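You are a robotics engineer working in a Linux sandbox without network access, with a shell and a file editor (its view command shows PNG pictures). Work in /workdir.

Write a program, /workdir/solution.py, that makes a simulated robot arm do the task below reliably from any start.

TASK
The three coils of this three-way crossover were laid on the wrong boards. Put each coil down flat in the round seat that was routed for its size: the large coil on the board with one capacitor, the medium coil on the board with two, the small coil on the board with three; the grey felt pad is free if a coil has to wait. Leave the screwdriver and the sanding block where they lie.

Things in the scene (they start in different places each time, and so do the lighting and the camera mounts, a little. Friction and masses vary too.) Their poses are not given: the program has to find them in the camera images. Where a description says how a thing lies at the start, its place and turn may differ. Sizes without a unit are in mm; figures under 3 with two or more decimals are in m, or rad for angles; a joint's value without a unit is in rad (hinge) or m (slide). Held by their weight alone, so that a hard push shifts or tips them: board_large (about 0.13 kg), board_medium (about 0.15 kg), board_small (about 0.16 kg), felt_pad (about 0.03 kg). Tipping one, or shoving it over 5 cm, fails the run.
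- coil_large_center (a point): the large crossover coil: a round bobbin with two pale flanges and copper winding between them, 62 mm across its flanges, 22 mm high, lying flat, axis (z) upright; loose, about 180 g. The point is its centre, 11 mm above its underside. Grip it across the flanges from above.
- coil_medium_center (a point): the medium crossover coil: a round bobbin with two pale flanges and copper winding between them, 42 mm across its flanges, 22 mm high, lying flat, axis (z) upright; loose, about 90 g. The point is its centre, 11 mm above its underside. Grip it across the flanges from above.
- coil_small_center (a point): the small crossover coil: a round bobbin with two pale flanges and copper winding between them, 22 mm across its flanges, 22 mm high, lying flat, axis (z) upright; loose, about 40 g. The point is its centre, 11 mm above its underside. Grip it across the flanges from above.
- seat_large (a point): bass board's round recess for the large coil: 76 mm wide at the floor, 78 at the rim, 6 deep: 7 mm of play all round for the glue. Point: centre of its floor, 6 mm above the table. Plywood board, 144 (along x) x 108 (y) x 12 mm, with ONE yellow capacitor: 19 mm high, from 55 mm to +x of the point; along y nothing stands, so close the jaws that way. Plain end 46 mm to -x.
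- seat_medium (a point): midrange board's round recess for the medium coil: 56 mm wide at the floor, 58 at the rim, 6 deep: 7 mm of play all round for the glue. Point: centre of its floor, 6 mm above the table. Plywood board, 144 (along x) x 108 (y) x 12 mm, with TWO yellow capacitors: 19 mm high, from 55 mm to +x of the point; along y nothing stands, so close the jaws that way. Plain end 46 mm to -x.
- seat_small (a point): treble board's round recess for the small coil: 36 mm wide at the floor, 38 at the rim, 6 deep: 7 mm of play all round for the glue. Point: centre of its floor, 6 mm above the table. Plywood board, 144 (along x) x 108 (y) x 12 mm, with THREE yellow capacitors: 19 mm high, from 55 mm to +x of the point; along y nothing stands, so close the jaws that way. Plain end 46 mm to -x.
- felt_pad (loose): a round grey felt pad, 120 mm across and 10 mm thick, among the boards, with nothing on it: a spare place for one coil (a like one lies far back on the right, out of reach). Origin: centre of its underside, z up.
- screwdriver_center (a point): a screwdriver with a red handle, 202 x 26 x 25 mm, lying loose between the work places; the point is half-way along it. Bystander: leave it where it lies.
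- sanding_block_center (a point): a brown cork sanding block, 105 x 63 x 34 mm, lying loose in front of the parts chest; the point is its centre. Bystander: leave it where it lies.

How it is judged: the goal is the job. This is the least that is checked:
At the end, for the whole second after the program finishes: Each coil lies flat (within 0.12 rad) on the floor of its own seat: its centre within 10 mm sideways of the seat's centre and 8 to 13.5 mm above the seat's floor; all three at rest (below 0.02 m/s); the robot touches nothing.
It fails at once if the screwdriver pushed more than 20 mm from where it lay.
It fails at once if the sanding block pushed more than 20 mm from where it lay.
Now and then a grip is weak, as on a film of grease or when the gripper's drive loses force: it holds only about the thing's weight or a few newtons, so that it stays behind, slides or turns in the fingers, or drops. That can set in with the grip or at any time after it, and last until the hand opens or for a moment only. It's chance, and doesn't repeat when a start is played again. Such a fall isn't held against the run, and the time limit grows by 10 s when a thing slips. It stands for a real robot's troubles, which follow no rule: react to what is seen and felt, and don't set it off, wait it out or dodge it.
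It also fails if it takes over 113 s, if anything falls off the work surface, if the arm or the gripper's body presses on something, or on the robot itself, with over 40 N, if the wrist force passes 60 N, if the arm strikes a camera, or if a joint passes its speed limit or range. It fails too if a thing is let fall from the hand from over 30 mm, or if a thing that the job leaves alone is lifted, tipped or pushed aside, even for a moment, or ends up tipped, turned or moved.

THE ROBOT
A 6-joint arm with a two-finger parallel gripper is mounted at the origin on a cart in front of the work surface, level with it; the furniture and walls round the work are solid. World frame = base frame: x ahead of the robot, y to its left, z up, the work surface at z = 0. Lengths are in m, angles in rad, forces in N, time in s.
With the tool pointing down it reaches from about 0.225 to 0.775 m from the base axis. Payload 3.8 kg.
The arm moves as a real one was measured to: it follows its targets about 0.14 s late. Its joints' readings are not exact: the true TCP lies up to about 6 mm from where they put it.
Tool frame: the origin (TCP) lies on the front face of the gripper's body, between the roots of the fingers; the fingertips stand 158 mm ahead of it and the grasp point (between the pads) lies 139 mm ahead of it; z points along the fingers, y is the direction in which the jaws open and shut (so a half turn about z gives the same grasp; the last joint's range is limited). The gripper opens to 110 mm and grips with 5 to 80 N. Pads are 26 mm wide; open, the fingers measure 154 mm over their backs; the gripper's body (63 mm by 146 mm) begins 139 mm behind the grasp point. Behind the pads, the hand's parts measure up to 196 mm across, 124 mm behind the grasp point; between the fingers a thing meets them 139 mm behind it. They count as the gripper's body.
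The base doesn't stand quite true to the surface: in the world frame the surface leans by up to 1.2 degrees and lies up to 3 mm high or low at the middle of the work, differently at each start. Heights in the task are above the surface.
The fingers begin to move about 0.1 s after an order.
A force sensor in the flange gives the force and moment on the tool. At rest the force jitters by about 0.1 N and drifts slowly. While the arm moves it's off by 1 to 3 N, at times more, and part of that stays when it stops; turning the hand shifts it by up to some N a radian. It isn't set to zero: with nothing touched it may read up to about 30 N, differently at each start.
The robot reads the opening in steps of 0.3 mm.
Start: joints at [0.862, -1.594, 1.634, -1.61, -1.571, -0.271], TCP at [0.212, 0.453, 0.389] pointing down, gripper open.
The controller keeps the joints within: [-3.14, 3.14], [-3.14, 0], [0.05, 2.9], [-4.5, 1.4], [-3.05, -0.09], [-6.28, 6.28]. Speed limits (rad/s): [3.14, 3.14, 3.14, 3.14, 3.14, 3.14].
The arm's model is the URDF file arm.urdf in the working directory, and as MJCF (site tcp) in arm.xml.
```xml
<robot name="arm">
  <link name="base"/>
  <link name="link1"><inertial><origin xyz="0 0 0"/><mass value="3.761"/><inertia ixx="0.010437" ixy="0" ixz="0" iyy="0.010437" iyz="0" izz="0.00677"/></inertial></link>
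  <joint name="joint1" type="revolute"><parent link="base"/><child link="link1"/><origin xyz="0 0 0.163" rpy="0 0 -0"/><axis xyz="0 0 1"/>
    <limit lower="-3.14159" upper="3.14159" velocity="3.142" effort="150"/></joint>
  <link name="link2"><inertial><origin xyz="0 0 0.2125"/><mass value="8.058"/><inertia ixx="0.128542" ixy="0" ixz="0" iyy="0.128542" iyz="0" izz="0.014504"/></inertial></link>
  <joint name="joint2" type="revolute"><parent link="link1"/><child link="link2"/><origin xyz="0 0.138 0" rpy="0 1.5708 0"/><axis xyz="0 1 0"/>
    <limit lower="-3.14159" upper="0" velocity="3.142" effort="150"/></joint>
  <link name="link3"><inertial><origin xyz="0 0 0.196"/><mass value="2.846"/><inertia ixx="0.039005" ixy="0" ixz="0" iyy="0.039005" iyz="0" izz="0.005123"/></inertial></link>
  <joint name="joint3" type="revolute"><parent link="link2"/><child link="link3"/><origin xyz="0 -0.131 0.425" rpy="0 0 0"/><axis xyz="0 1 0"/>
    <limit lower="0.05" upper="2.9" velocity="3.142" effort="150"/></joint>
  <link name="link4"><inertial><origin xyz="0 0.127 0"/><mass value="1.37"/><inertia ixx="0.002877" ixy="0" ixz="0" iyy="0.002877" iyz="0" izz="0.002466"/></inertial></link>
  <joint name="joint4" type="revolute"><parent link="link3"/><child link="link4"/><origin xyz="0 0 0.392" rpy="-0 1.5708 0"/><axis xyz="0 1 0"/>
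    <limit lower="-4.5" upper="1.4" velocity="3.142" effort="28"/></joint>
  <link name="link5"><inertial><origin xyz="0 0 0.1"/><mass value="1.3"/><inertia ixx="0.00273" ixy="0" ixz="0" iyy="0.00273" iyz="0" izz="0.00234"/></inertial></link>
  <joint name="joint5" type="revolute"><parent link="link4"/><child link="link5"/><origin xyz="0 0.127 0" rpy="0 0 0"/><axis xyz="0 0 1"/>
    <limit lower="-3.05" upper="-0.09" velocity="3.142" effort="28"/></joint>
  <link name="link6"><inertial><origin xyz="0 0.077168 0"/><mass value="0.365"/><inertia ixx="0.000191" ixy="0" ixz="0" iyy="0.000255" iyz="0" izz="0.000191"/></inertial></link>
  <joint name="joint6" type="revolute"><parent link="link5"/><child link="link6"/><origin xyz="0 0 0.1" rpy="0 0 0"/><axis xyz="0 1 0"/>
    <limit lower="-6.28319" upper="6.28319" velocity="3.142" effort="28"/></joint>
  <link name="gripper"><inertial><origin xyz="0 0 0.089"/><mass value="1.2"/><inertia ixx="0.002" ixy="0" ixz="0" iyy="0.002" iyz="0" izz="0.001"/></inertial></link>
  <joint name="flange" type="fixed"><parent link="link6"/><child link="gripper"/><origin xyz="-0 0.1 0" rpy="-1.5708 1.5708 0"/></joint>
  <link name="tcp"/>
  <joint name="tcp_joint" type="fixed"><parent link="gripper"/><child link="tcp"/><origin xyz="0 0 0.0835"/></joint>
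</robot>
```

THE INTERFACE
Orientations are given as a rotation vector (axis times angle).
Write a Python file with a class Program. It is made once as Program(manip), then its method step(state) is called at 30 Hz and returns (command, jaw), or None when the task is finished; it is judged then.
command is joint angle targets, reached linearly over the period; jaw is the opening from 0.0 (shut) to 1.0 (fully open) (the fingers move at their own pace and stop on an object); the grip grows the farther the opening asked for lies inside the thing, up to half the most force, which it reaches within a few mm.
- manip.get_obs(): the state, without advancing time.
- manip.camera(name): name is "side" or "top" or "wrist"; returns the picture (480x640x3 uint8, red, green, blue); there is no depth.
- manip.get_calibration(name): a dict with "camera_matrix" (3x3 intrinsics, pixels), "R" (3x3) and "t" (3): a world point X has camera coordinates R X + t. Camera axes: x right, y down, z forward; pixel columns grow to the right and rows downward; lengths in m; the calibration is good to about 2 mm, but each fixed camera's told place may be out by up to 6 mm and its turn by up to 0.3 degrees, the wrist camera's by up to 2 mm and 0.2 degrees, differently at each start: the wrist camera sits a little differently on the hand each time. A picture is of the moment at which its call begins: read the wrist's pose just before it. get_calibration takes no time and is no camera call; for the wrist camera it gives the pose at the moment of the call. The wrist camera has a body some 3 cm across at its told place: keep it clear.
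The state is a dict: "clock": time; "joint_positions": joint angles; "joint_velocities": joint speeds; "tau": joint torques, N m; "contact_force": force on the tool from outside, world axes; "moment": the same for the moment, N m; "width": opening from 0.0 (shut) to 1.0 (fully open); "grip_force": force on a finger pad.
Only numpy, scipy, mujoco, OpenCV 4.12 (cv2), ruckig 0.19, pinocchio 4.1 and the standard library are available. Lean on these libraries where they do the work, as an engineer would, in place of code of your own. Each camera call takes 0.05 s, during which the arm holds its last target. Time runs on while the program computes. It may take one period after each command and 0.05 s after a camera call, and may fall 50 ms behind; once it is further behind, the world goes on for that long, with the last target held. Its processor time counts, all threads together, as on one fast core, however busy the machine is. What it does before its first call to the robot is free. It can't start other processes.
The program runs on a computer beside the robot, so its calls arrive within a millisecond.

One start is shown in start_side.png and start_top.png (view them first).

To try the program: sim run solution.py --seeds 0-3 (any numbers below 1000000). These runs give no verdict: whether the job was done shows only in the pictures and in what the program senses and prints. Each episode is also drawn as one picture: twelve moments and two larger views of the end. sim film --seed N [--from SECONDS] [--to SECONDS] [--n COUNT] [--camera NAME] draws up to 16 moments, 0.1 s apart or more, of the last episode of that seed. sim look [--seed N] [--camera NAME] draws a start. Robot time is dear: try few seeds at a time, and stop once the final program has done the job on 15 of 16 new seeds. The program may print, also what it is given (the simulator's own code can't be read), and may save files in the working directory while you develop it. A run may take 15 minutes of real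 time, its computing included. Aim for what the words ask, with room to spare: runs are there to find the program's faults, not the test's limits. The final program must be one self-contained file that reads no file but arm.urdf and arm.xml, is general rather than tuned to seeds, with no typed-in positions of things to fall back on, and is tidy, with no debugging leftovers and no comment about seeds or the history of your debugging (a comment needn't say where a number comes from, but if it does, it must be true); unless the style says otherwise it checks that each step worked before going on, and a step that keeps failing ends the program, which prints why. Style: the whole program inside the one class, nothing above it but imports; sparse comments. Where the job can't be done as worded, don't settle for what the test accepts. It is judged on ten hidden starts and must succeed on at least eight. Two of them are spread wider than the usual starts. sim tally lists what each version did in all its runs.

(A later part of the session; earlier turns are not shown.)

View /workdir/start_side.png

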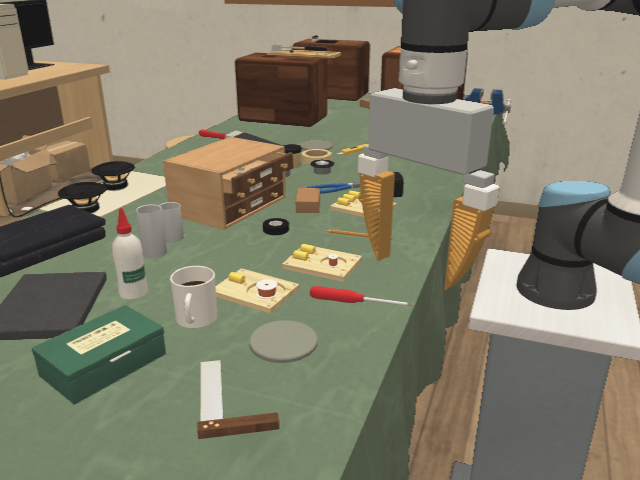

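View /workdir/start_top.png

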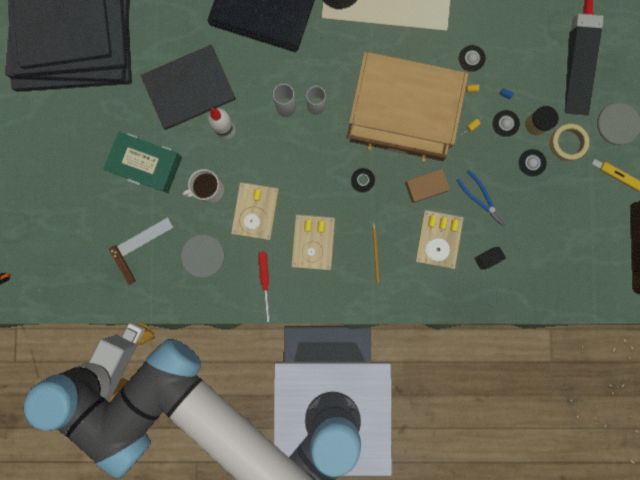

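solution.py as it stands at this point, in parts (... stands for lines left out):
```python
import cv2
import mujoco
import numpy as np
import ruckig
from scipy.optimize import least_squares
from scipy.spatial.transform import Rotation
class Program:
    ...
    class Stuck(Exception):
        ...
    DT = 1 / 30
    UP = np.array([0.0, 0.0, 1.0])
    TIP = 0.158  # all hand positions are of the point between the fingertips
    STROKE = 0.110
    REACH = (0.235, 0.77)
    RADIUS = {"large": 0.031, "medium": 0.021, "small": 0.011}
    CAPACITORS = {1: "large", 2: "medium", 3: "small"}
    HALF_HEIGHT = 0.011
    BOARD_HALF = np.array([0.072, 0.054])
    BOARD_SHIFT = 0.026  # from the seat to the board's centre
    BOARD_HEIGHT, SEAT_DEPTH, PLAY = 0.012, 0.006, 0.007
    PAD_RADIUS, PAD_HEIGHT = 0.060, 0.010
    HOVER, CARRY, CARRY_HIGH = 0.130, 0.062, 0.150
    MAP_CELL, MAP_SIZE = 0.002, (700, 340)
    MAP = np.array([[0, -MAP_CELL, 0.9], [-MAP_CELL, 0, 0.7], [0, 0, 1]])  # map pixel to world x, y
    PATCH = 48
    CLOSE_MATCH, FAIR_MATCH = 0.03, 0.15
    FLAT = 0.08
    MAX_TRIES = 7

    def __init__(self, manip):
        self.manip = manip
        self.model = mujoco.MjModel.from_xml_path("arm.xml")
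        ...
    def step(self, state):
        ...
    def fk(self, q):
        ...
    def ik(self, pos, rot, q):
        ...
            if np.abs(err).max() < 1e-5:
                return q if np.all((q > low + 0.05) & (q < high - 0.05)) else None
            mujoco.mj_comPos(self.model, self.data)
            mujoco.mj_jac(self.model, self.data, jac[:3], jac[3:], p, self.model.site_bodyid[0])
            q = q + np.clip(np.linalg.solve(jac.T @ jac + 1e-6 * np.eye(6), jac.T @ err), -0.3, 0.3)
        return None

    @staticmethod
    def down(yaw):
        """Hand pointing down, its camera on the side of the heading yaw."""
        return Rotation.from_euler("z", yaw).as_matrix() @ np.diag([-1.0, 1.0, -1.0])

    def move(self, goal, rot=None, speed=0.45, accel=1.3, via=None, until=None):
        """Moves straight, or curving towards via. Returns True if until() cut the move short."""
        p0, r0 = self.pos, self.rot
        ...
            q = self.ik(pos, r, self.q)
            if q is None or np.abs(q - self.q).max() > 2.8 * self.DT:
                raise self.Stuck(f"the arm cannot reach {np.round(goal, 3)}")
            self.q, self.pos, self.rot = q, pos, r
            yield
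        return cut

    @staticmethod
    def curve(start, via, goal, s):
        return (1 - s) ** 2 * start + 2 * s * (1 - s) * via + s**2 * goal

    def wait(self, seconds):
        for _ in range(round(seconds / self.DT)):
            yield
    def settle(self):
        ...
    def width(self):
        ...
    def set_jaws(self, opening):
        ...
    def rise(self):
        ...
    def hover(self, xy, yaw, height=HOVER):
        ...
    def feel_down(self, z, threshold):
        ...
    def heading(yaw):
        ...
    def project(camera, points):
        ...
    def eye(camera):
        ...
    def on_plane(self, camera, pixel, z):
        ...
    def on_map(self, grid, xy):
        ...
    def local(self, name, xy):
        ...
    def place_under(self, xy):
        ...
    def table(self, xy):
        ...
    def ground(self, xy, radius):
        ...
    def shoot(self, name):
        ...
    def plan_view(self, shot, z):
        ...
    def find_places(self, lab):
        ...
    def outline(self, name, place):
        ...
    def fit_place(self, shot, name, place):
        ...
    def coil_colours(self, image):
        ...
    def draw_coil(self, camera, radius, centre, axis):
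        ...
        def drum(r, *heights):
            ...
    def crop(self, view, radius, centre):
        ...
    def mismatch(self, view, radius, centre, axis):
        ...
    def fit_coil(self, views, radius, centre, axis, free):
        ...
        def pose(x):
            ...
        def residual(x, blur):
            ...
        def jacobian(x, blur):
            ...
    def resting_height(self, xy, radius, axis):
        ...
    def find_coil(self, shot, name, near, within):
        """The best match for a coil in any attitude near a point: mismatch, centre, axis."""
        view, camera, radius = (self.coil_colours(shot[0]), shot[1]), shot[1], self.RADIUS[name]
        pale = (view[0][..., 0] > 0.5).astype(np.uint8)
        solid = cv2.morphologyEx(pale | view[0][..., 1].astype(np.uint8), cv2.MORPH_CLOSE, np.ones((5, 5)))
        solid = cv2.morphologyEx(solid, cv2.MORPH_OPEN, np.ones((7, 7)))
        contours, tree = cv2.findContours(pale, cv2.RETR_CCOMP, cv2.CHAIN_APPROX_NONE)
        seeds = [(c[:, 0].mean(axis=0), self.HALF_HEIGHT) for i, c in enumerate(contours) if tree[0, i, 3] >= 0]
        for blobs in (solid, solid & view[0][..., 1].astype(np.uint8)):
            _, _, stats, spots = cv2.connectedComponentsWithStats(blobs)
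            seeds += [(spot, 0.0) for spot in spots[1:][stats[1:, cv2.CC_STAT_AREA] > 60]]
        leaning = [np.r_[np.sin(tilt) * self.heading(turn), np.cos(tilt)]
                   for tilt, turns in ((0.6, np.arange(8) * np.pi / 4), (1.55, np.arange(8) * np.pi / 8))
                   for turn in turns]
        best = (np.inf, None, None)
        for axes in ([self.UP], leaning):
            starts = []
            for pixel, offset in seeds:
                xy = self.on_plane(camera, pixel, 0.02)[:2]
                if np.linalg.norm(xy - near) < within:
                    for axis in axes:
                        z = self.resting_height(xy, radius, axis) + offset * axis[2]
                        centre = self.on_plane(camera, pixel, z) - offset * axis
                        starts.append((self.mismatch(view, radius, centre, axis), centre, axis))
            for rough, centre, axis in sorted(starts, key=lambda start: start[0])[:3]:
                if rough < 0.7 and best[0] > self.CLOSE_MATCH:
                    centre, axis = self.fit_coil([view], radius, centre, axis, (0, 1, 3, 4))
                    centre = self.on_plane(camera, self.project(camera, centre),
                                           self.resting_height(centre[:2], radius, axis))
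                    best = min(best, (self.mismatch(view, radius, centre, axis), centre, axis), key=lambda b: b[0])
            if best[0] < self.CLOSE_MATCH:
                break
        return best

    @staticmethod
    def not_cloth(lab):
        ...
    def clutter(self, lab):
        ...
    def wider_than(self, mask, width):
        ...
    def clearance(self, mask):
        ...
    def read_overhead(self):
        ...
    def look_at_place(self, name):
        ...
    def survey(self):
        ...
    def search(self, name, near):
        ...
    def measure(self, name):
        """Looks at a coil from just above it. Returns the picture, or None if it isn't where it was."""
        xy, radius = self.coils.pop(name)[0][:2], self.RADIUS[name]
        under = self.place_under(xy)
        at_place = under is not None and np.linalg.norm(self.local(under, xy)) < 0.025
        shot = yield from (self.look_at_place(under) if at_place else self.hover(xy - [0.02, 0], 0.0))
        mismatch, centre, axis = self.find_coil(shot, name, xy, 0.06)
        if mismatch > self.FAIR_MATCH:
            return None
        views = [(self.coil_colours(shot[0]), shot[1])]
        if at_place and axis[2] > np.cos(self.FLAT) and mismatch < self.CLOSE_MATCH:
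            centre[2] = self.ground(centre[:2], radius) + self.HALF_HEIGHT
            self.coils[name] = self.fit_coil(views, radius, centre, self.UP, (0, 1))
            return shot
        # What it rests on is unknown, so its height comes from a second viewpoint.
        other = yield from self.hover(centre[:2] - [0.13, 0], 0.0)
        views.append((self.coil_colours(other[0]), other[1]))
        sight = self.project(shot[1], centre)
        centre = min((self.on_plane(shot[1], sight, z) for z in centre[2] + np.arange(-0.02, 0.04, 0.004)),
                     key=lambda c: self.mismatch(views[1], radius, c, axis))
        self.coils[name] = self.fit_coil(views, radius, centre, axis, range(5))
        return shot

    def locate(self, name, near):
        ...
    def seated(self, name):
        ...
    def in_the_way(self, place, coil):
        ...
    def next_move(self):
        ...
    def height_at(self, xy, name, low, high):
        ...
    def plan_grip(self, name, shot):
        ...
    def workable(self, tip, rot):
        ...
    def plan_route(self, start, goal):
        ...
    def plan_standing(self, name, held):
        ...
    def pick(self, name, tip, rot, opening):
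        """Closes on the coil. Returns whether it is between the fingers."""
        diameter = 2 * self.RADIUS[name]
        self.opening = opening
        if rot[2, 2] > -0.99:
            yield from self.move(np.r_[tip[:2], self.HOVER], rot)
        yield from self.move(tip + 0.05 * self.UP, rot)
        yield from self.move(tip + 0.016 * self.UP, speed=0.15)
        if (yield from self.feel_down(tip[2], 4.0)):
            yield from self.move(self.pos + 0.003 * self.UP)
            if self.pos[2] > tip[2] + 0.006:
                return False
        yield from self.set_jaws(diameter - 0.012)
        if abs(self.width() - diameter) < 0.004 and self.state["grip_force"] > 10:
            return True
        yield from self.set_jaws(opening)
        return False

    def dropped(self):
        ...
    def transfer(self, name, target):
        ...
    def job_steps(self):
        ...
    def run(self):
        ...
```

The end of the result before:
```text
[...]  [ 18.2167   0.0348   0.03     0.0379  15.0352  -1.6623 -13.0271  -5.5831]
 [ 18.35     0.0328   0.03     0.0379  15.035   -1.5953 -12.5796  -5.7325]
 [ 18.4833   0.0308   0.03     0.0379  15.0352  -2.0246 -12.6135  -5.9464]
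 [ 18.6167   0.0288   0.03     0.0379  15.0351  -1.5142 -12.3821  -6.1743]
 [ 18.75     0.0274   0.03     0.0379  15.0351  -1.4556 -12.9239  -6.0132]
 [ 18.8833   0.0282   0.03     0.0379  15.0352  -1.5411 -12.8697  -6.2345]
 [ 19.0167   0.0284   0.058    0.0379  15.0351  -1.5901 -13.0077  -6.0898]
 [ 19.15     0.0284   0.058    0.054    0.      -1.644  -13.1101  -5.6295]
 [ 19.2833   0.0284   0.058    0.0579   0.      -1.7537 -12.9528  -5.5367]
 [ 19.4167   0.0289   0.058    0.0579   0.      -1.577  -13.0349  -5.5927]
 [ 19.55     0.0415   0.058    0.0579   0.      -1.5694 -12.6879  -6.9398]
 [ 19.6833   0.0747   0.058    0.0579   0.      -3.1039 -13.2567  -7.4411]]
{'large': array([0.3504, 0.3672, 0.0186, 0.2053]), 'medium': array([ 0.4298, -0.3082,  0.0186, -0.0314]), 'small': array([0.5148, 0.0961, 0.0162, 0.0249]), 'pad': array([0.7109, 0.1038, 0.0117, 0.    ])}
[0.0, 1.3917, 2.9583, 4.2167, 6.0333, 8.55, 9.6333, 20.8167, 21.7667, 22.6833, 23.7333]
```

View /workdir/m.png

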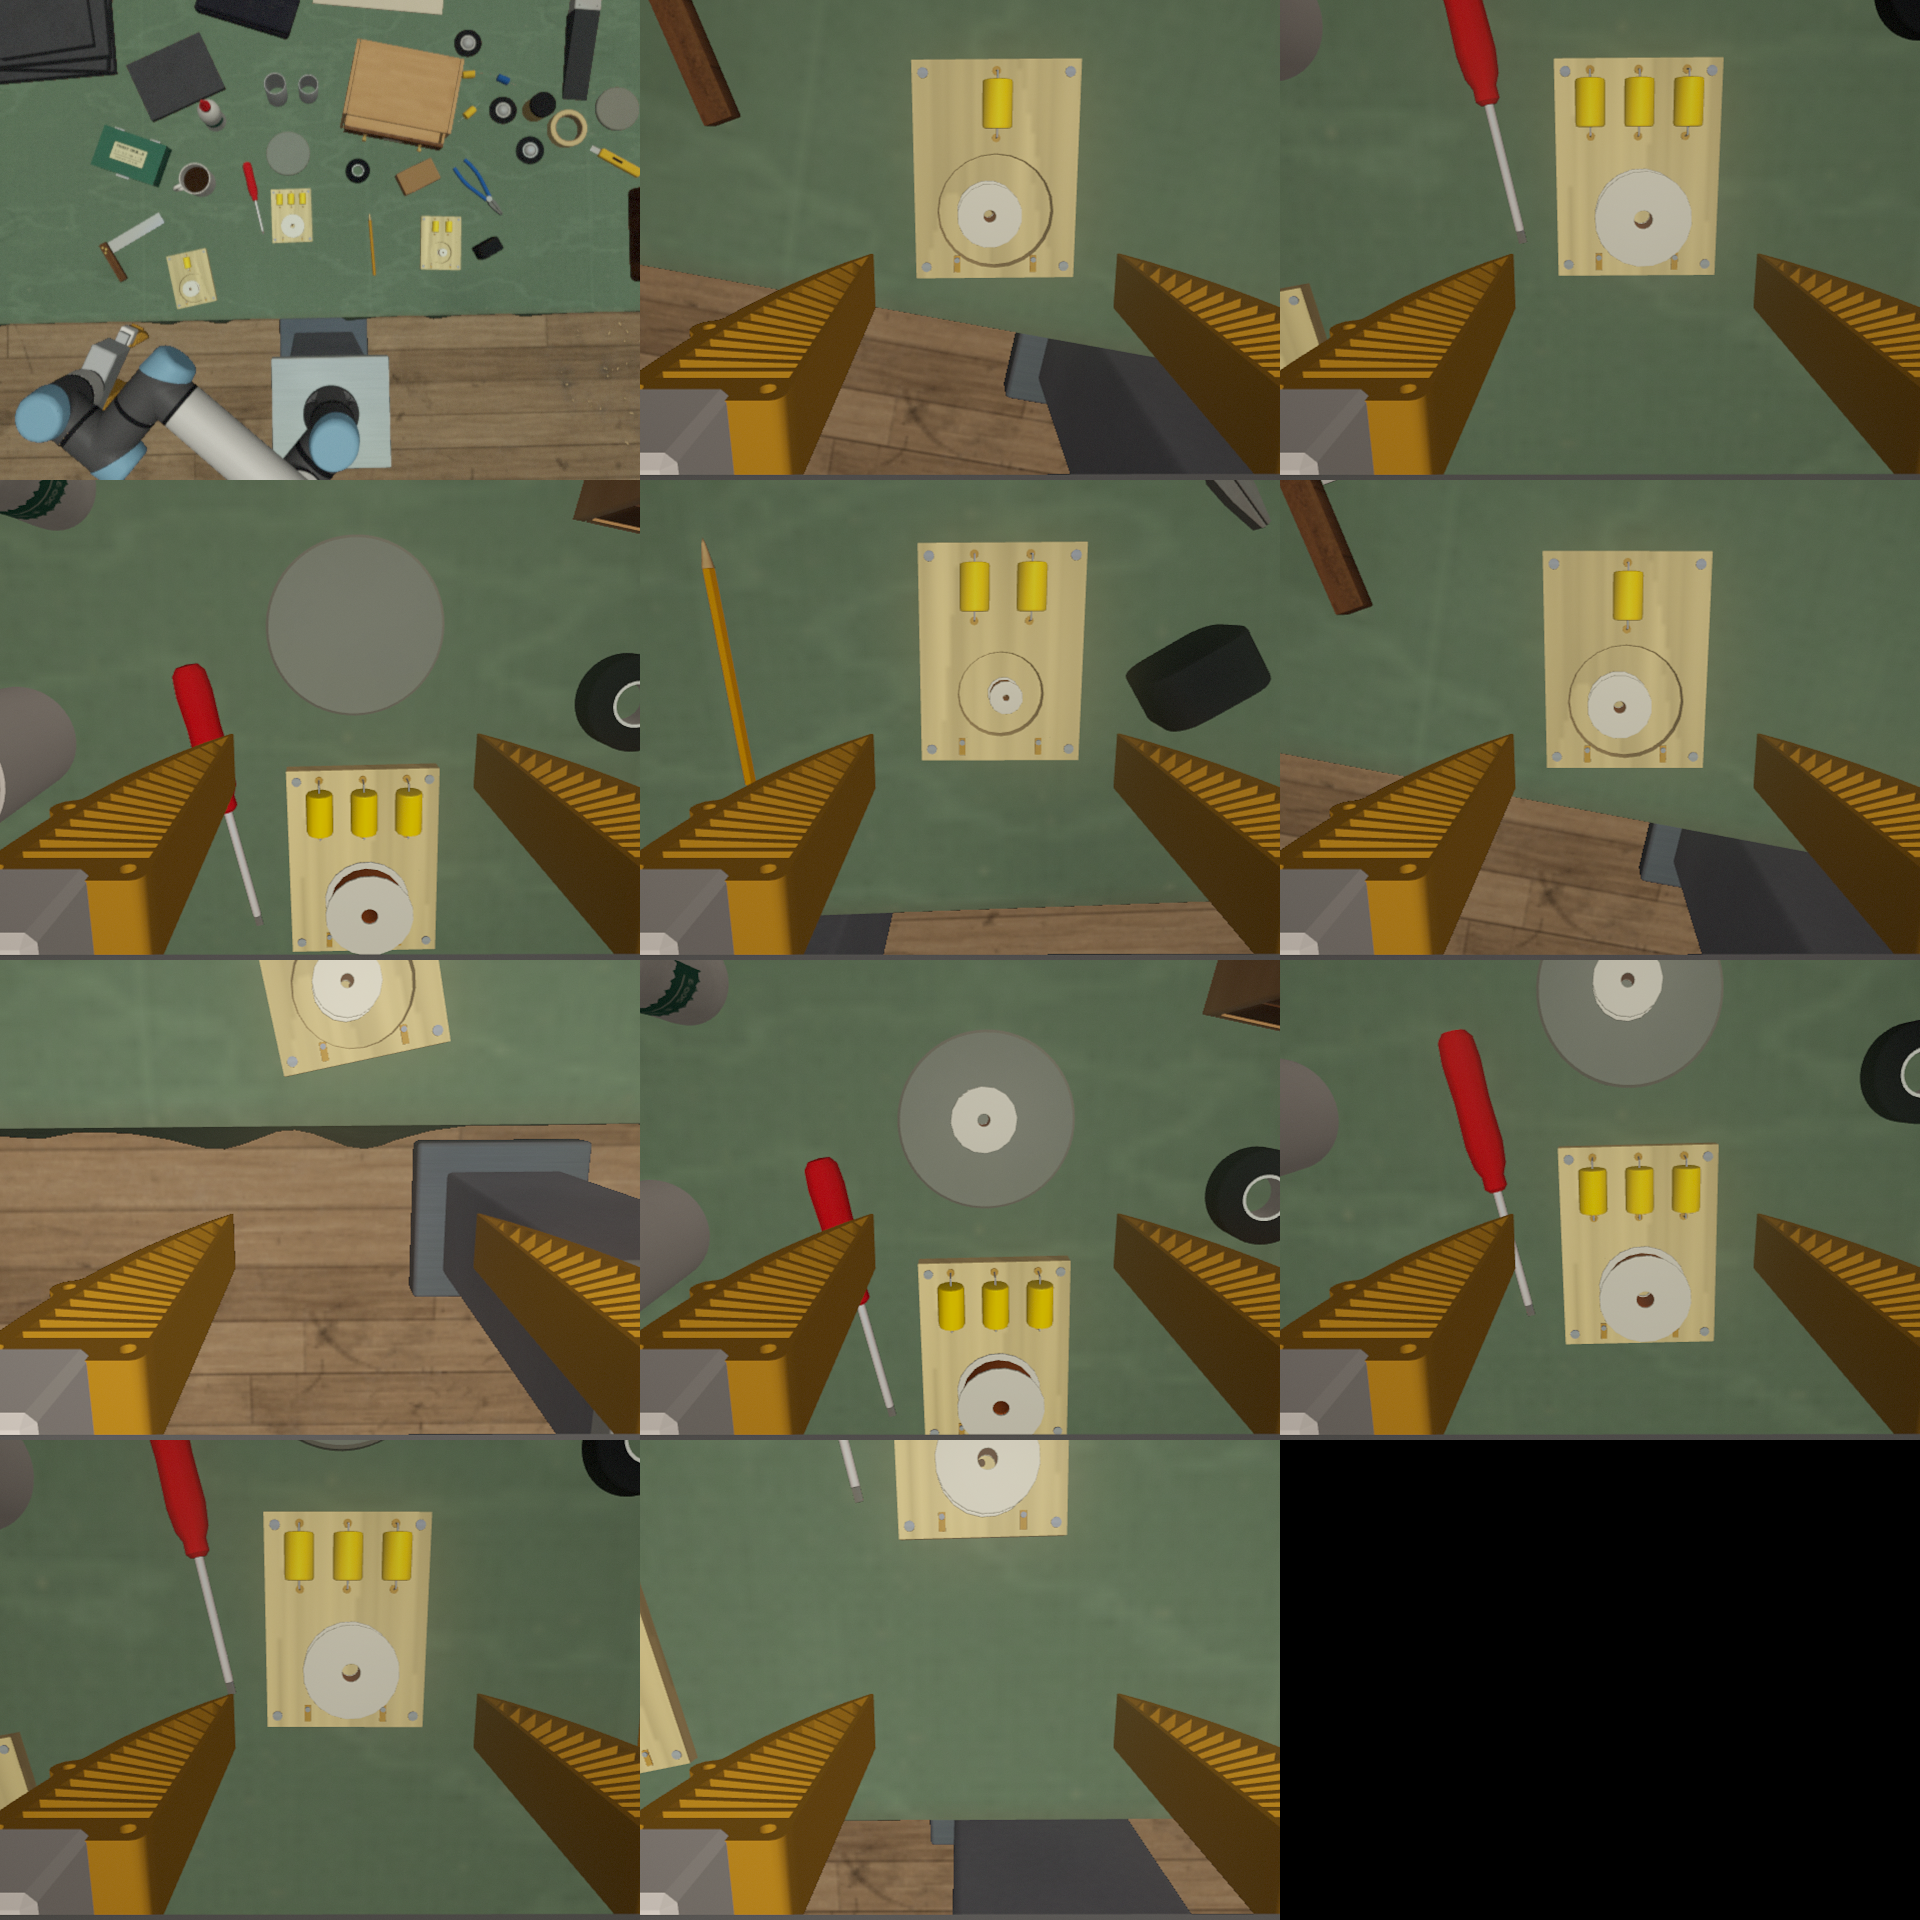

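```bash
cd /workdir; python - <<'E'
s=open('solution.py').read()
a=s.index("        best = (np.inf, None, None)\n"); b=s.index("    @staticmethod\n    def not_cloth")
s=s[:a]+'''        best = (np.inf, None, None)
        for axes, free in (([self.UP], (0, 1)), ([self.UP] + leaning, (0, 1, 3, 4))):
            starts = []
            for pixel, offset in seeds:
                xy = self.on_plane(camera, pixel, 0.02)[:2]
                if np.linalg.norm(xy - near) < within:
                    for axis in axes:
                        z = self.resting_height(xy, radius, axis) + offset * axis[2]
                        centre = self.on_plane(camera, pixel, z) - offset * axis
                        starts.append((self.mismatch(view, radius, centre, axis), centre, axis))
            for rough, centre, axis in sorted(starts, key=lambda start: start[0])[:len(free) + 1]:
                if rough < 0.7:
                    centre, axis = self.fit_coil([view], radius, centre, axis, free)
                    centre = self.on_plane(camera, self.project(camera, centre),
                                           self.resting_height(centre[:2], radius, axis))
                    best = min(best, (self.mismatch(view, radius, centre, axis), centre, axis), key=lambda b: b[0])
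                    if best[0] < self.CLOSE_MATCH:
                        return best
        return best

'''+s[b:]
s=s.replace("CLOSE_MATCH, FAIR_MATCH = 0.03, 0.15","CLOSE_MATCH, FAIR_MATCH = 0.02, 0.15")
s=s.replace("other = yield from self.hover(centre[:2] - [0.13, 0], 0.0)","other = yield from self.hover(centre[:2] - [0.05, np.copysign(0.11, centre[1])], 0.0)")
s=s.replace("""yield from self.set_jaws(diameter - 0.012)
        if abs(self.width() - diameter) < 0.004 and self.state["grip_force"] > 10:""","""yield from self.set_jaws(diameter - 0.014)
        if -0.008 < self.width() - diameter < 0.003 and self.state["grip_force"] > 10:""")
open('solution.py','w').write(s)
E
cat > mk.sh <<'E'
(cat solution.py; echo "VERBOSE=$1"; cat dbg_tail.py $2) > dbg.py
E
sh mk.sh 1; sim run dbg.py --seeds 0-1
```

```text
seed 0: ran (71.71 s, 0.78 s of it while the program computed)
  peaks (forces smoothed over 0.04 s; joint_speed as a share of its limit): {'wrist_N': 18.62, 'joint_speed': 0.46}
  printed:
    /workdir/dbg.py:321: RuntimeWarning: invalid value encountered in cast
      cv2.fillConvexPoly(canvas, np.int32(np.round(shape)), colour, cv2.LINE_8, 4)
    [6.4] transfer medium pad
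    [8.0] measure medium (array([0.4564, 0.0924, 0.0254]), array([0., 0., 1.])) 0.003
    [10.7] feel pick False 0.0 w 62.1 gf 0.0
    The medium coil slipped out of the fingers.
    [13.8] measure medium (array([0.4553, 0.0879, 0.0254]), array([0., 0., 1.])) 0.004
    [13.8] transfer medium pad
    [14.1] measure medium (array([0.4553, 0.088 , 0.0253]), array([0., 0., 1.])) 0.004
    [16.8] feel pick False 0.0 w 62.1 gf 0.0
    [21.6] feel place True 1.9 w 34.4 gf 40.0
    [23.6] measure medium (array([ 0.3693, -0.2488,  0.0248]), array([0., 0., 1.])) 0.003
    [23.6] transfer large large
    [25.6] measure large (array([0.6452, 0.1989, 0.0331]), array([0., 0., 1.])) 0.002
    [28.3] feel pick False 0.0 w 82.0 gf 0.0
    [32.6] feel place True 0.9 w 55.3 gf 40.0
    [34.3] measure large (array([0.4549, 0.0918, 0.0247]), array([0., 0., 1.])) 0.003
    [34.3] transfer small small
    [35.5] measure small (array([0.3642, 0.2464, 0.0271]), array([0., 0., 1.])) 0.016
    [38.2] feel pick False 0.0 w 42.1 gf 0.0
    No firm grip on the small coil.
    [40.2] measure small (array([0.3641, 0.2471, 0.027 ]), array([0., 0., 1.])) 0.014
    [40.2] transfer small small
    [40.5] measure small (array([0.3641, 0.2471, 0.0271]), array([0., 0., 1.])) 0.014
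    [43.2] feel pick False 0.0 w 42.1 gf 0.0
    No firm grip on the small coil.
    [45.2] measure small (array([0.3641, 0.2477, 0.0271]), array([0., 0., 1.])) 0.014
    [45.2] transfer small small
    [45.6] measure small (array([0.3641, 0.2477, 0.027 ]), array([0., 0., 1.])) 0.014
    [48.2] feel pick False 0.0 w 42.1 gf 0.0
    No firm grip on the small coil.
    [50.2] measure small (array([0.364 , 0.2483, 0.0271]), array([0., 0., 1.])) 0.014
    [50.2] transfer small small
    [50.6] measure small (array([0.364 , 0.2483, 0.0269]), array([0., 0., 1.])) 0.015
    [53.2] feel pick False 0.0 w 42.1 gf 0.0
    No firm grip on the small coil.
    [55.3] measure small (array([0.364 , 0.2489, 0.0271]), array([0., 0., 1.])) 0.016
    [55.3] transfer small small
    [55.6] measure small (array([0.3639, 0.2489, 0.027 ]), array([0., 0., 1.])) 0.015
    [58.3] feel pick False 0.0 w 42.1 gf 0.0
    No firm grip on the small coil.
    [60.3] measure small (array([0.3639, 0.2495, 0.0271]), array([0., 0., 1.])) 0.016
    [60.3] transfer small small
    [60.6] measure small (array([0.3638, 0.2495, 0.027 ]), array([0., 0., 1.])) 0.016
    [63.3] feel pick False 0.0 w 42.1 gf 0.0
    No firm grip on the small coil.
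    [65.3] measure small (array([0.3639, 0.25  , 0.0271]), array([0., 0., 1.])) 0.015
    [65.3] transfer small small
    [65.7] measure small (array([0.3639, 0.25  , 0.027 ]), array([0., 0., 1.])) 0.015
    [68.3] feel pick False 0.0 w 42.1 gf 0.0
    No firm grip on the small coil.
    [70.4] measure small (array([0.3638, 0.2505, 0.0272]), array([0., 0., 1.])) 0.016
    Stopped: the small coil is not in its seat after 7 tries.
    data/r_1799216251782862335.pkl final mm {'medium': array([ -46.2, -494.1]), 'large': array([0.5, 0.6]), 'small': array([-287.9,   -8.8])}
seed 1: ran (57.0 s, 1.18 s of it while the program computed)
  peaks (forces smoothed over 0.04 s; joint_speed as a share of its limit): {'wrist_N': 20.62, 'joint_speed': 0.6}
  printed:
    [6.1] transfer medium pad
    [8.8] measure medium (array([0.3493, 0.3718, 0.0236]), array([0., 0., 1.])) 0.014
    [11.4] feel pick False 0.0 w 62.1 gf 0.0
    [17.3] feel place True 0.9 w 37.9 gf 40.0
    [19.4] measure medium (array([0.7115, 0.1063, 0.0228]), array([0., 0., 1.])) 0.005
    [19.4] transfer large large
    [20.6] measure large (array([0.5119, 0.0936, 0.0272]), array([0., 0., 1.])) 0.01
    [23.2] feel pick False 0.0 w 82.0 gf 0.0
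    [27.9] feel place True 0.9 w 58.2 gf 40.0
    [29.7] measure large (array([0.351 , 0.3699, 0.0239]), array([0., 0., 1.])) 0.009
    [29.7] transfer small small
    [33.1] measure small (array([ 0.4304, -0.3113,  0.0237]), array([0.1047, 0.16  , 0.9815])) 0.024
    [36.3] feel pick False 0.0 w 42.1 gf 0.0
    [41.3] feel place True 1.4 w 17.4 gf 40.0
    [44.3] measure small (array([0.5132, 0.0981, 0.018 ]), array([ 0.069 , -0.0211,  0.9974])) 0.021
    [44.3] transfer medium medium
    [45.6] measure medium (array([0.7116, 0.1064, 0.0229]), array([0., 0., 1.])) 0.005
    [48.4] feel pick False 0.0 w 62.1 gf 0.0
    [53.9] feel place True 0.9 w 37.9 gf 40.0
    [55.6] measure medium (array([ 0.4298, -0.3069,  0.023 ]), array([0., 0., 1.])) 0.014
    All three coils are in their seats.
    data/r_1799216247507119767.pkl final mm {'large': array([1.4, 2.5]), 'small': array([-1.5,  2.1]), 'medium': array([0.1, 1.4])}
seed 0 drawn, picture: /workdir/pics/film_19_0.png
seed 1 drawn, picture: /workdir/pics/film_19_1.png
2 run
```

```bash
cd /workdir; python -c "
import pickle,numpy as np,cv2
np.set_printoptions(precision=4,suppress=True,linewidth=170)
d=pickle.load(open('data/r_1799216251782862335.pkl','rb')); L=np.array(d['log'])
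for a,b,k in ((10.7,12.4,2),(16.8,22.2,5),(28.3,33,6),(38.2,39,1)): print(L[(L[:,0]>a)&(L[:,0]<b)][::k,[0,3,4,5,6,7,8,9]])
d=pickle.load(open('data/r_1799216247507119767.pkl','rb')); L=np.array(d['log'])
for a,b,k in ((11.4,18,8),(36.3,42,6)): print(L[(L[:,0]>a)&(L[:,0]<b)][::k,[0,3,4,5,6,7,8,9]])
"; sim film --seed 0 --from 10.6 --to 19 --n 16 --camera wrist
```

```text
[[ 10.7083   0.0249   0.028    0.0621   0.      11.101    7.996  -21.531 ]
 [ 10.775    0.0249   0.028    0.0621   0.      10.8522   8.2081 -21.4119]
 [ 10.8417   0.0249   0.028    0.0479   0.      11.0086   8.2226 -21.351 ]
 [ 10.9083   0.0249   0.028    0.0379  39.9997  10.8378   8.3167 -20.7594]
 [ 10.975    0.0249   0.028    0.0379  40.0001  10.4951   8.0858 -20.5314]
 [ 11.0417   0.0252   0.028    0.0379  40.0001  10.437    8.342  -20.6583]
 [ 11.1083   0.0274   0.028    0.0383   9.2496  10.563    8.1132 -22.7137]
 [ 11.175    0.0329   0.028    0.0389   7.04    10.4521   8.1647 -23.2962]
 [ 11.2417   0.0414   0.028    0.0383   6.8807  10.7335   8.2944 -23.7923]
 [ 11.3083   0.0511   0.028    0.0325   0.      11.0748   7.657  -22.7065]
 [ 11.375    0.0601   0.028    0.0293   0.      11.0367   7.6428 -22.2577]
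 [ 11.4417   0.0651   0.028    0.0283   0.      10.8271   7.4752 -22.556 ]
 [ 11.5083   0.0653   0.028    0.028    0.      11.2036   8.2399 -21.357 ]
 [ 11.575    0.067    0.028    0.028    0.      11.2571   8.1902 -21.3695]
 [ 11.6417   0.0732   0.028    0.028    0.      10.7153   7.9061 -21.7633]
 [ 11.7083   0.0846   0.028    0.028    0.      11.2325   7.9568 -23.2655]
 [ 11.775    0.0989   0.028    0.028    0.      11.0952   7.8754 -23.1971]
 [ 11.8417   0.1129   0.028    0.028    0.      10.6253   7.3035 -22.5962]
 [ 11.9083   0.1236   0.028    0.028    0.      11.6589   8.1721 -21.3137]
 [ 11.975    0.1288   0.028    0.028    0.      11.176    7.4083 -21.1372]
 [ 12.0417   0.13     0.028    0.028    0.      10.7813   8.1608 -20.7799]
 [ 12.1083   0.13     0.11     0.028    0.      11.2547   8.1921 -20.6343]
 [ 12.175    0.13     0.11     0.028    0.      10.961    8.0641 -22.1325]
 [ 12.2417   0.13     0.11     0.0421   0.      10.9247   8.5239 -21.909 ]
 [ 12.3083   0.13     0.11     0.0666   0.      10.9218   8.5388 -21.914 ]
 [ 12.375    0.13     0.11     0.0936   0.      10.7742   8.5291 -22.0611]]
[[ 16.825    0.0248   0.028    0.0621   0.      11.2909   8.2247 -21.8783]
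 [ 16.9917   0.0248   0.028    0.0383  15.3639  11.696    9.8207 -21.3609]
 [ 17.1583   0.0249   0.028    0.0344  40.0002  11.0116   7.9762 -20.8859]
 [ 17.325    0.0329   0.028    0.0344  39.997   10.9191   7.9601 -23.6154]
 [ 17.4917   0.0558   0.028    0.0344  39.9971  11.3307   8.1724 -24.2334]
 [ 17.6583   0.0694   0.028    0.0344  39.9971  10.3438   8.7544 -21.7305]
 [ 17.825    0.07     0.028    0.0344  39.9969  11.1096   8.3978 -22.2728]
 [ 17.9917   0.0699   0.028    0.0344  39.997   10.9625   9.7511 -22.4762]
 [ 18.1583   0.0695   0.028    0.0344  39.9972  10.7597   9.4915 -23.3515]
 [ 18.325    0.069    0.028    0.0344  39.9969  11.6746   8.8653 -21.6561]
 [ 18.4917   0.0685   0.028    0.0344  39.997   10.9446   8.7769 -22.6441]
 [ 18.6583   0.0679   0.028    0.0344  39.9966  11.4718   8.8546 -23.4206]
 [ 18.825    0.0674   0.028    0.0344  39.9972  10.7776  10.7233 -22.568 ]
 [ 18.9917   0.0669   0.028    0.0344  39.997   11.1959   8.3209 -23.1458]
 [ 19.1583   0.0664   0.028    0.0344  39.9967   9.9374   9.1027 -22.0137]
 [ 19.325    0.0659   0.028    0.0344  39.997   10.9219   8.3198 -23.0958]
 [ 19.4917   0.0657   0.028    0.0344  39.9972  10.8454   8.0963 -22.9287]
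 [ 19.6583   0.0656   0.028    0.0344  39.9972  10.1194   9.4579 -22.3927]
 [ 19.825    0.0579   0.028    0.0344  39.9971  10.5884   9.0941 -22.0147]
 [ 19.9917   0.0417   0.028    0.0344  39.997   11.4251   9.3178 -21.9922]
 [ 20.1583   0.0381   0.028    0.0344  39.9969  11.0772   8.7551 -23.1597]
 [ 20.325    0.0381   0.028    0.0344  39.997   11.0029   9.1417 -22.6382]
 [ 20.4917   0.0381   0.028    0.0344  39.9971  10.8614   8.9078 -22.6689]
 [ 20.6583   0.0365   0.028    0.0344  39.9972  11.2269   8.984  -22.6508]
 [ 20.825    0.034    0.028    0.0344  39.9971  10.6177   9.0297 -22.0812]
 [ 20.9917   0.0315   0.028    0.0344  39.997   10.7375   9.1154 -22.2386]
 [ 21.1583   0.029    0.028    0.0344  39.997   10.9437   9.231  -22.2911]
 [ 21.325    0.0265   0.028    0.0344  39.9966  10.7177   9.511  -22.4249]
 [ 21.4917   0.024    0.028    0.0344  39.9969  10.5651   9.6947 -22.7339]
 [ 21.6583   0.0239   0.028    0.0347  40.0251   7.9806  13.3026  -2.6277]
 [ 21.825    0.024    0.058    0.0347  40.017    9.6875  11.6589  -9.2032]
 [ 21.9917   0.024    0.058    0.0569   0.      10.9039   9.3739 -21.605 ]
 [ 22.1583   0.0241   0.058    0.0579   0.      10.7446   9.5241 -21.5807]]
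[[ 28.325    0.0326   0.048    0.082    0.      11.0862   8.1271 -21.5377]
 [ 28.525    0.0326   0.048    0.0553  40.0026  11.2645   8.2741 -21.3568]
 [ 28.725    0.0351   0.048    0.0553  39.9914  11.3962   8.2514 -23.8818]
 [ 28.925    0.0577   0.048    0.0553  39.9914  11.311    8.1433 -25.0178]
 [ 29.125    0.072    0.048    0.0553  39.9922  11.6996   8.4118 -22.8833]
 [ 29.325    0.0721   0.048    0.0553  39.9919  11.5328   8.1484 -23.9635]
 [ 29.525    0.0719   0.048    0.0553  39.9919  11.7596  10.3723 -24.9685]
 [ 29.725    0.0714   0.048    0.0553  39.9919  11.0482   8.9852 -24.6391]
 [ 29.925    0.071    0.048    0.0553  39.9917  11.9326   8.8054 -25.0504]
 [ 30.125    0.0705   0.048    0.0553  39.9919  10.7287   8.4369 -23.1471]
 [ 30.325    0.0702   0.048    0.0553  39.9918  10.2716   7.5114 -24.2837]
 [ 30.525    0.0702   0.048    0.0553  39.9918  10.3008   7.3734 -24.054 ]
 [ 30.725    0.0623   0.048    0.0553  39.9921  10.6489   8.6989 -23.234 ]
 [ 30.925    0.0418   0.048    0.0553  39.9918  11.0069   8.0794 -23.7323]
 [ 31.125    0.0388   0.048    0.0553  39.9916  11.0731   8.2297 -24.4098]
 [ 31.325    0.0388   0.048    0.0553  39.992   11.3987   8.2545 -24.2564]
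 [ 31.525    0.0382   0.048    0.0553  39.9918  11.4116   8.243  -24.2145]
 [ 31.725    0.0352   0.048    0.0553  39.9917  10.9938   8.2949 -23.9286]
 [ 31.925    0.0322   0.048    0.0553  39.9919  11.1454   8.432  -24.3127]
 [ 32.125    0.0292   0.048    0.0553  39.9917  11.1105   8.3208 -23.7549]
 [ 32.325    0.0262   0.048    0.0553  39.9919  10.7636   8.2063 -24.1282]
 [ 32.525    0.0232   0.048    0.0553  39.9919  10.9963   8.1287 -23.9947]
 [ 32.725    0.0237   0.048    0.0553  40.024    7.7751   8.1046  -7.0036]
 [ 32.925    0.0237   0.078    0.0733   0.      10.4991   7.8943 -21.3935]]
[[ 38.225    0.0266   0.008    0.0421   0.      10.7522   9.2584 -21.4748]
 [ 38.2583   0.0266   0.008    0.0421   0.      11.0908   9.5133 -21.7452]
 [ 38.2917   0.0266   0.008    0.0373   0.      11.2655   9.7251 -21.6594]
 [ 38.325    0.0266   0.008    0.028    0.      11.4492   9.599  -21.5031]
 [ 38.3583   0.0266   0.008    0.018   11.875   11.1154  10.2952 -21.1864]
 [ 38.3917   0.0266   0.008    0.0138  40.2431  11.2034   9.5965 -21.0835]
 [ 38.425    0.0266   0.008    0.0132  40.0215  11.18     9.7182 -20.7616]
 [ 38.4583   0.0266   0.008    0.0132  40.0033  11.1644   9.6042 -20.8049]
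 [ 38.4917   0.0266   0.008    0.0132  40.0008  11.0853   9.6333 -20.8148]
 [ 38.525    0.0266   0.008    0.0132  40.0006  11.1804   9.599  -20.8374]
 [ 38.5583   0.0266   0.042    0.0132  40.0007  11.1652   9.4202 -20.8954]
 [ 38.5917   0.0266   0.042    0.0132  40.0008  11.2915   9.4137 -20.7636]
 [ 38.625    0.0266   0.042    0.0132  40.0008  11.0738   9.3446 -20.9487]
 [ 38.6583   0.0266   0.042    0.018    3.583   11.0182   9.7563 -20.9189]
 [ 38.6917   0.0266   0.042    0.0273   0.      11.3636   9.5687 -21.6269]
 [ 38.725    0.0266   0.042    0.0347   0.      11.4307   9.6711 -21.4311]
 [ 38.7583   0.0266   0.042    0.0383   0.      11.4877   9.4317 -21.3323]
 [ 38.7917   0.0266   0.042    0.0402   0.      11.3395   9.4189 -21.4092]
 [ 38.825    0.0266   0.042    0.0412   0.      11.3579   9.6441 -21.6623]
 [ 38.8583   0.0266   0.042    0.0415   0.      11.2233   9.5507 -21.4831]
 [ 38.8917   0.0266   0.042    0.0418   0.      11.432    9.4745 -21.5051]
 [ 38.925    0.0266   0.042    0.0418   0.      11.2175   9.5124 -21.445 ]
 [ 38.9583   0.0266   0.042    0.0418   0.      11.5752   9.6488 -21.3687]
 [ 38.9917   0.0266   0.042    0.0421   0.      11.2796   9.6819 -21.4934]]
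[[ 11.4333   0.0231   0.062    0.0621   0.      -1.2644 -13.0408  -5.6872]
 [ 11.7      0.0231   0.028    0.0379  39.9997  -1.1098 -13.3319  -4.8441]
 [ 11.9667   0.0352   0.028    0.0379  39.999   -0.5449 -13.4339  -7.1218]
 [ 12.2333   0.0668   0.028    0.0379  39.9991  -1.5062 -12.0188  -5.4308]
 [ 12.5      0.0685   0.028    0.0379  39.9992  -1.3098 -12.1978  -5.7154]
 [ 12.7667   0.0682   0.028    0.0379  39.9991  -1.9772 -12.1509  -5.711 ]
 [ 13.0333   0.0677   0.028    0.0379  39.9989  -1.6143 -12.6536  -5.4122]
 [ 13.3      0.0672   0.028    0.0379  39.999   -1.1367 -11.8543  -5.977 ]
 [ 13.5667   0.0667   0.028    0.0379  39.999   -1.6344 -13.2532  -5.8013]
 [ 13.8333   0.0662   0.028    0.0379  39.9989  -1.1786 -13.0811  -6.9393]
 [ 14.1      0.0657   0.028    0.0379  39.9992  -1.9577 -12.7972  -6.0836]
 [ 14.3667   0.0652   0.028    0.0379  39.999   -2.3078 -12.6556  -5.8226]
 [ 14.6333   0.0647   0.028    0.0379  39.9991  -1.8412 -12.3265  -6.107 ]
 [ 14.9      0.0642   0.028    0.0379  39.9991  -1.767  -13.1985  -6.1453]
 [ 15.1667   0.0638   0.028    0.0379  39.9989  -0.9795 -12.9408  -6.4442]
 [ 15.4333   0.0635   0.028    0.0379  39.9991  -1.4102 -12.6845  -5.7547]
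 [ 15.7      0.0425   0.028    0.0379  39.9992  -2.2647 -13.2508  -6.0109]
 [ 15.9667   0.0363   0.028    0.0379  39.9991  -1.972  -12.6753  -6.2356]
 [ 16.2333   0.0363   0.028    0.0379  39.9989  -2.087  -12.9089  -5.7585]
 [ 16.5      0.0328   0.028    0.0379  39.999   -1.949  -12.7065  -6.0882]
 [ 16.7667   0.0288   0.028    0.0379  39.9991  -1.8418 -12.7589  -6.0276]
 [ 17.0333   0.0248   0.028    0.0379  39.9989  -1.5127 -12.7951  -5.7903]
 [ 17.3      0.0208   0.028    0.0379  39.9989  -1.8354 -12.7041  -6.1518]
 [ 17.5667   0.0213   0.058    0.0379  40.0008  -3.5413 -12.429    3.1538]
 [ 17.8333   0.0213   0.058    0.0579   0.      -1.8222 -12.1054  -5.595 ]]
[[ 36.3083   0.023    0.042    0.0421   0.       1.4974 -12.4665  -5.429 ]
 [ 36.5083   0.023    0.008    0.0183  25.5292   1.0955 -12.6307  -4.9557]
 [ 36.7083   0.0233   0.008    0.0174  40.0002   1.4987 -12.5907  -4.7474]
 [ 36.9083   0.0396   0.008    0.0174  39.9984   1.573  -13.2182  -6.5673]
 [ 37.1083   0.0646   0.008    0.0174  39.9985   2.0289 -12.1009  -6.295 ]
 [ 37.3083   0.0682   0.008    0.0174  39.9985   2.1103 -12.1696  -5.631 ]
 [ 37.5083   0.0682   0.008    0.0174  39.9982   1.9411 -13.4332  -5.422 ]
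 [ 37.7083   0.068    0.008    0.0174  39.998    0.9982 -13.3779  -5.8147]
 [ 37.9083   0.0678   0.008    0.0174  39.998    1.1454 -12.7001  -5.419 ]
 [ 38.1083   0.0676   0.008    0.0174  39.9979  -0.6625 -12.7582  -6.3907]
 [ 38.3083   0.0674   0.008    0.0174  39.9979  -0.2776 -13.4438  -6.0267]
 [ 38.5083   0.0672   0.008    0.0174  39.998    0.413  -13.2762  -6.0982]
 [ 38.7083   0.067    0.008    0.0174  39.9982  -0.8384 -13.0302  -5.3253]
 [ 38.9083   0.0668   0.008    0.0174  39.998   -1.5375 -13.1948  -6.3068]
 [ 39.1083   0.0666   0.008    0.0174  39.9982  -1.07   -11.9359  -6.0363]
 [ 39.3083   0.0665   0.008    0.0174  39.9981  -2.4536 -11.1963  -5.4934]
 [ 39.5083   0.064    0.008    0.0174  39.9983  -1.7112 -12.6923  -5.3827]
 [ 39.7083   0.0436   0.008    0.0174  39.9985  -2.1297 -12.233   -5.2126]
 [ 39.9083   0.0345   0.008    0.0174  39.9984  -1.3112 -13.0813  -6.5162]
 [ 40.1083   0.0345   0.008    0.0174  39.9984  -1.7529 -12.8039  -5.7623]
 [ 40.3083   0.0343   0.008    0.0174  39.9983  -1.7231 -12.5998  -5.5217]
 [ 40.5083   0.0315   0.008    0.0174  39.998   -1.6497 -12.4621  -5.6776]
 [ 40.7083   0.0285   0.008    0.0174  39.9983  -1.7753 -12.6799  -5.8566]
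 [ 40.9083   0.0255   0.008    0.0174  39.9983  -1.3493 -12.4364  -5.0835]
 [ 41.1083   0.0225   0.008    0.0174  39.9983  -1.7092 -12.7535  -5.5074]
 [ 41.3083   0.0195   0.008    0.0174  39.9983  -1.2577 -12.4369  -5.4876]
 [ 41.5083   0.02     0.008    0.0174  40.0022  -6.112  -12.1598  12.4791]
 [ 41.7083   0.02     0.038    0.0341   0.      -2.1388 -12.5568  -5.2755]
 [ 41.9083   0.02     0.038    0.0379   0.      -2.0416 -12.9772  -4.7687]]
picture: /workdir/pics/part_0_0.png
```

View /workdir/pics/part_0_0.png

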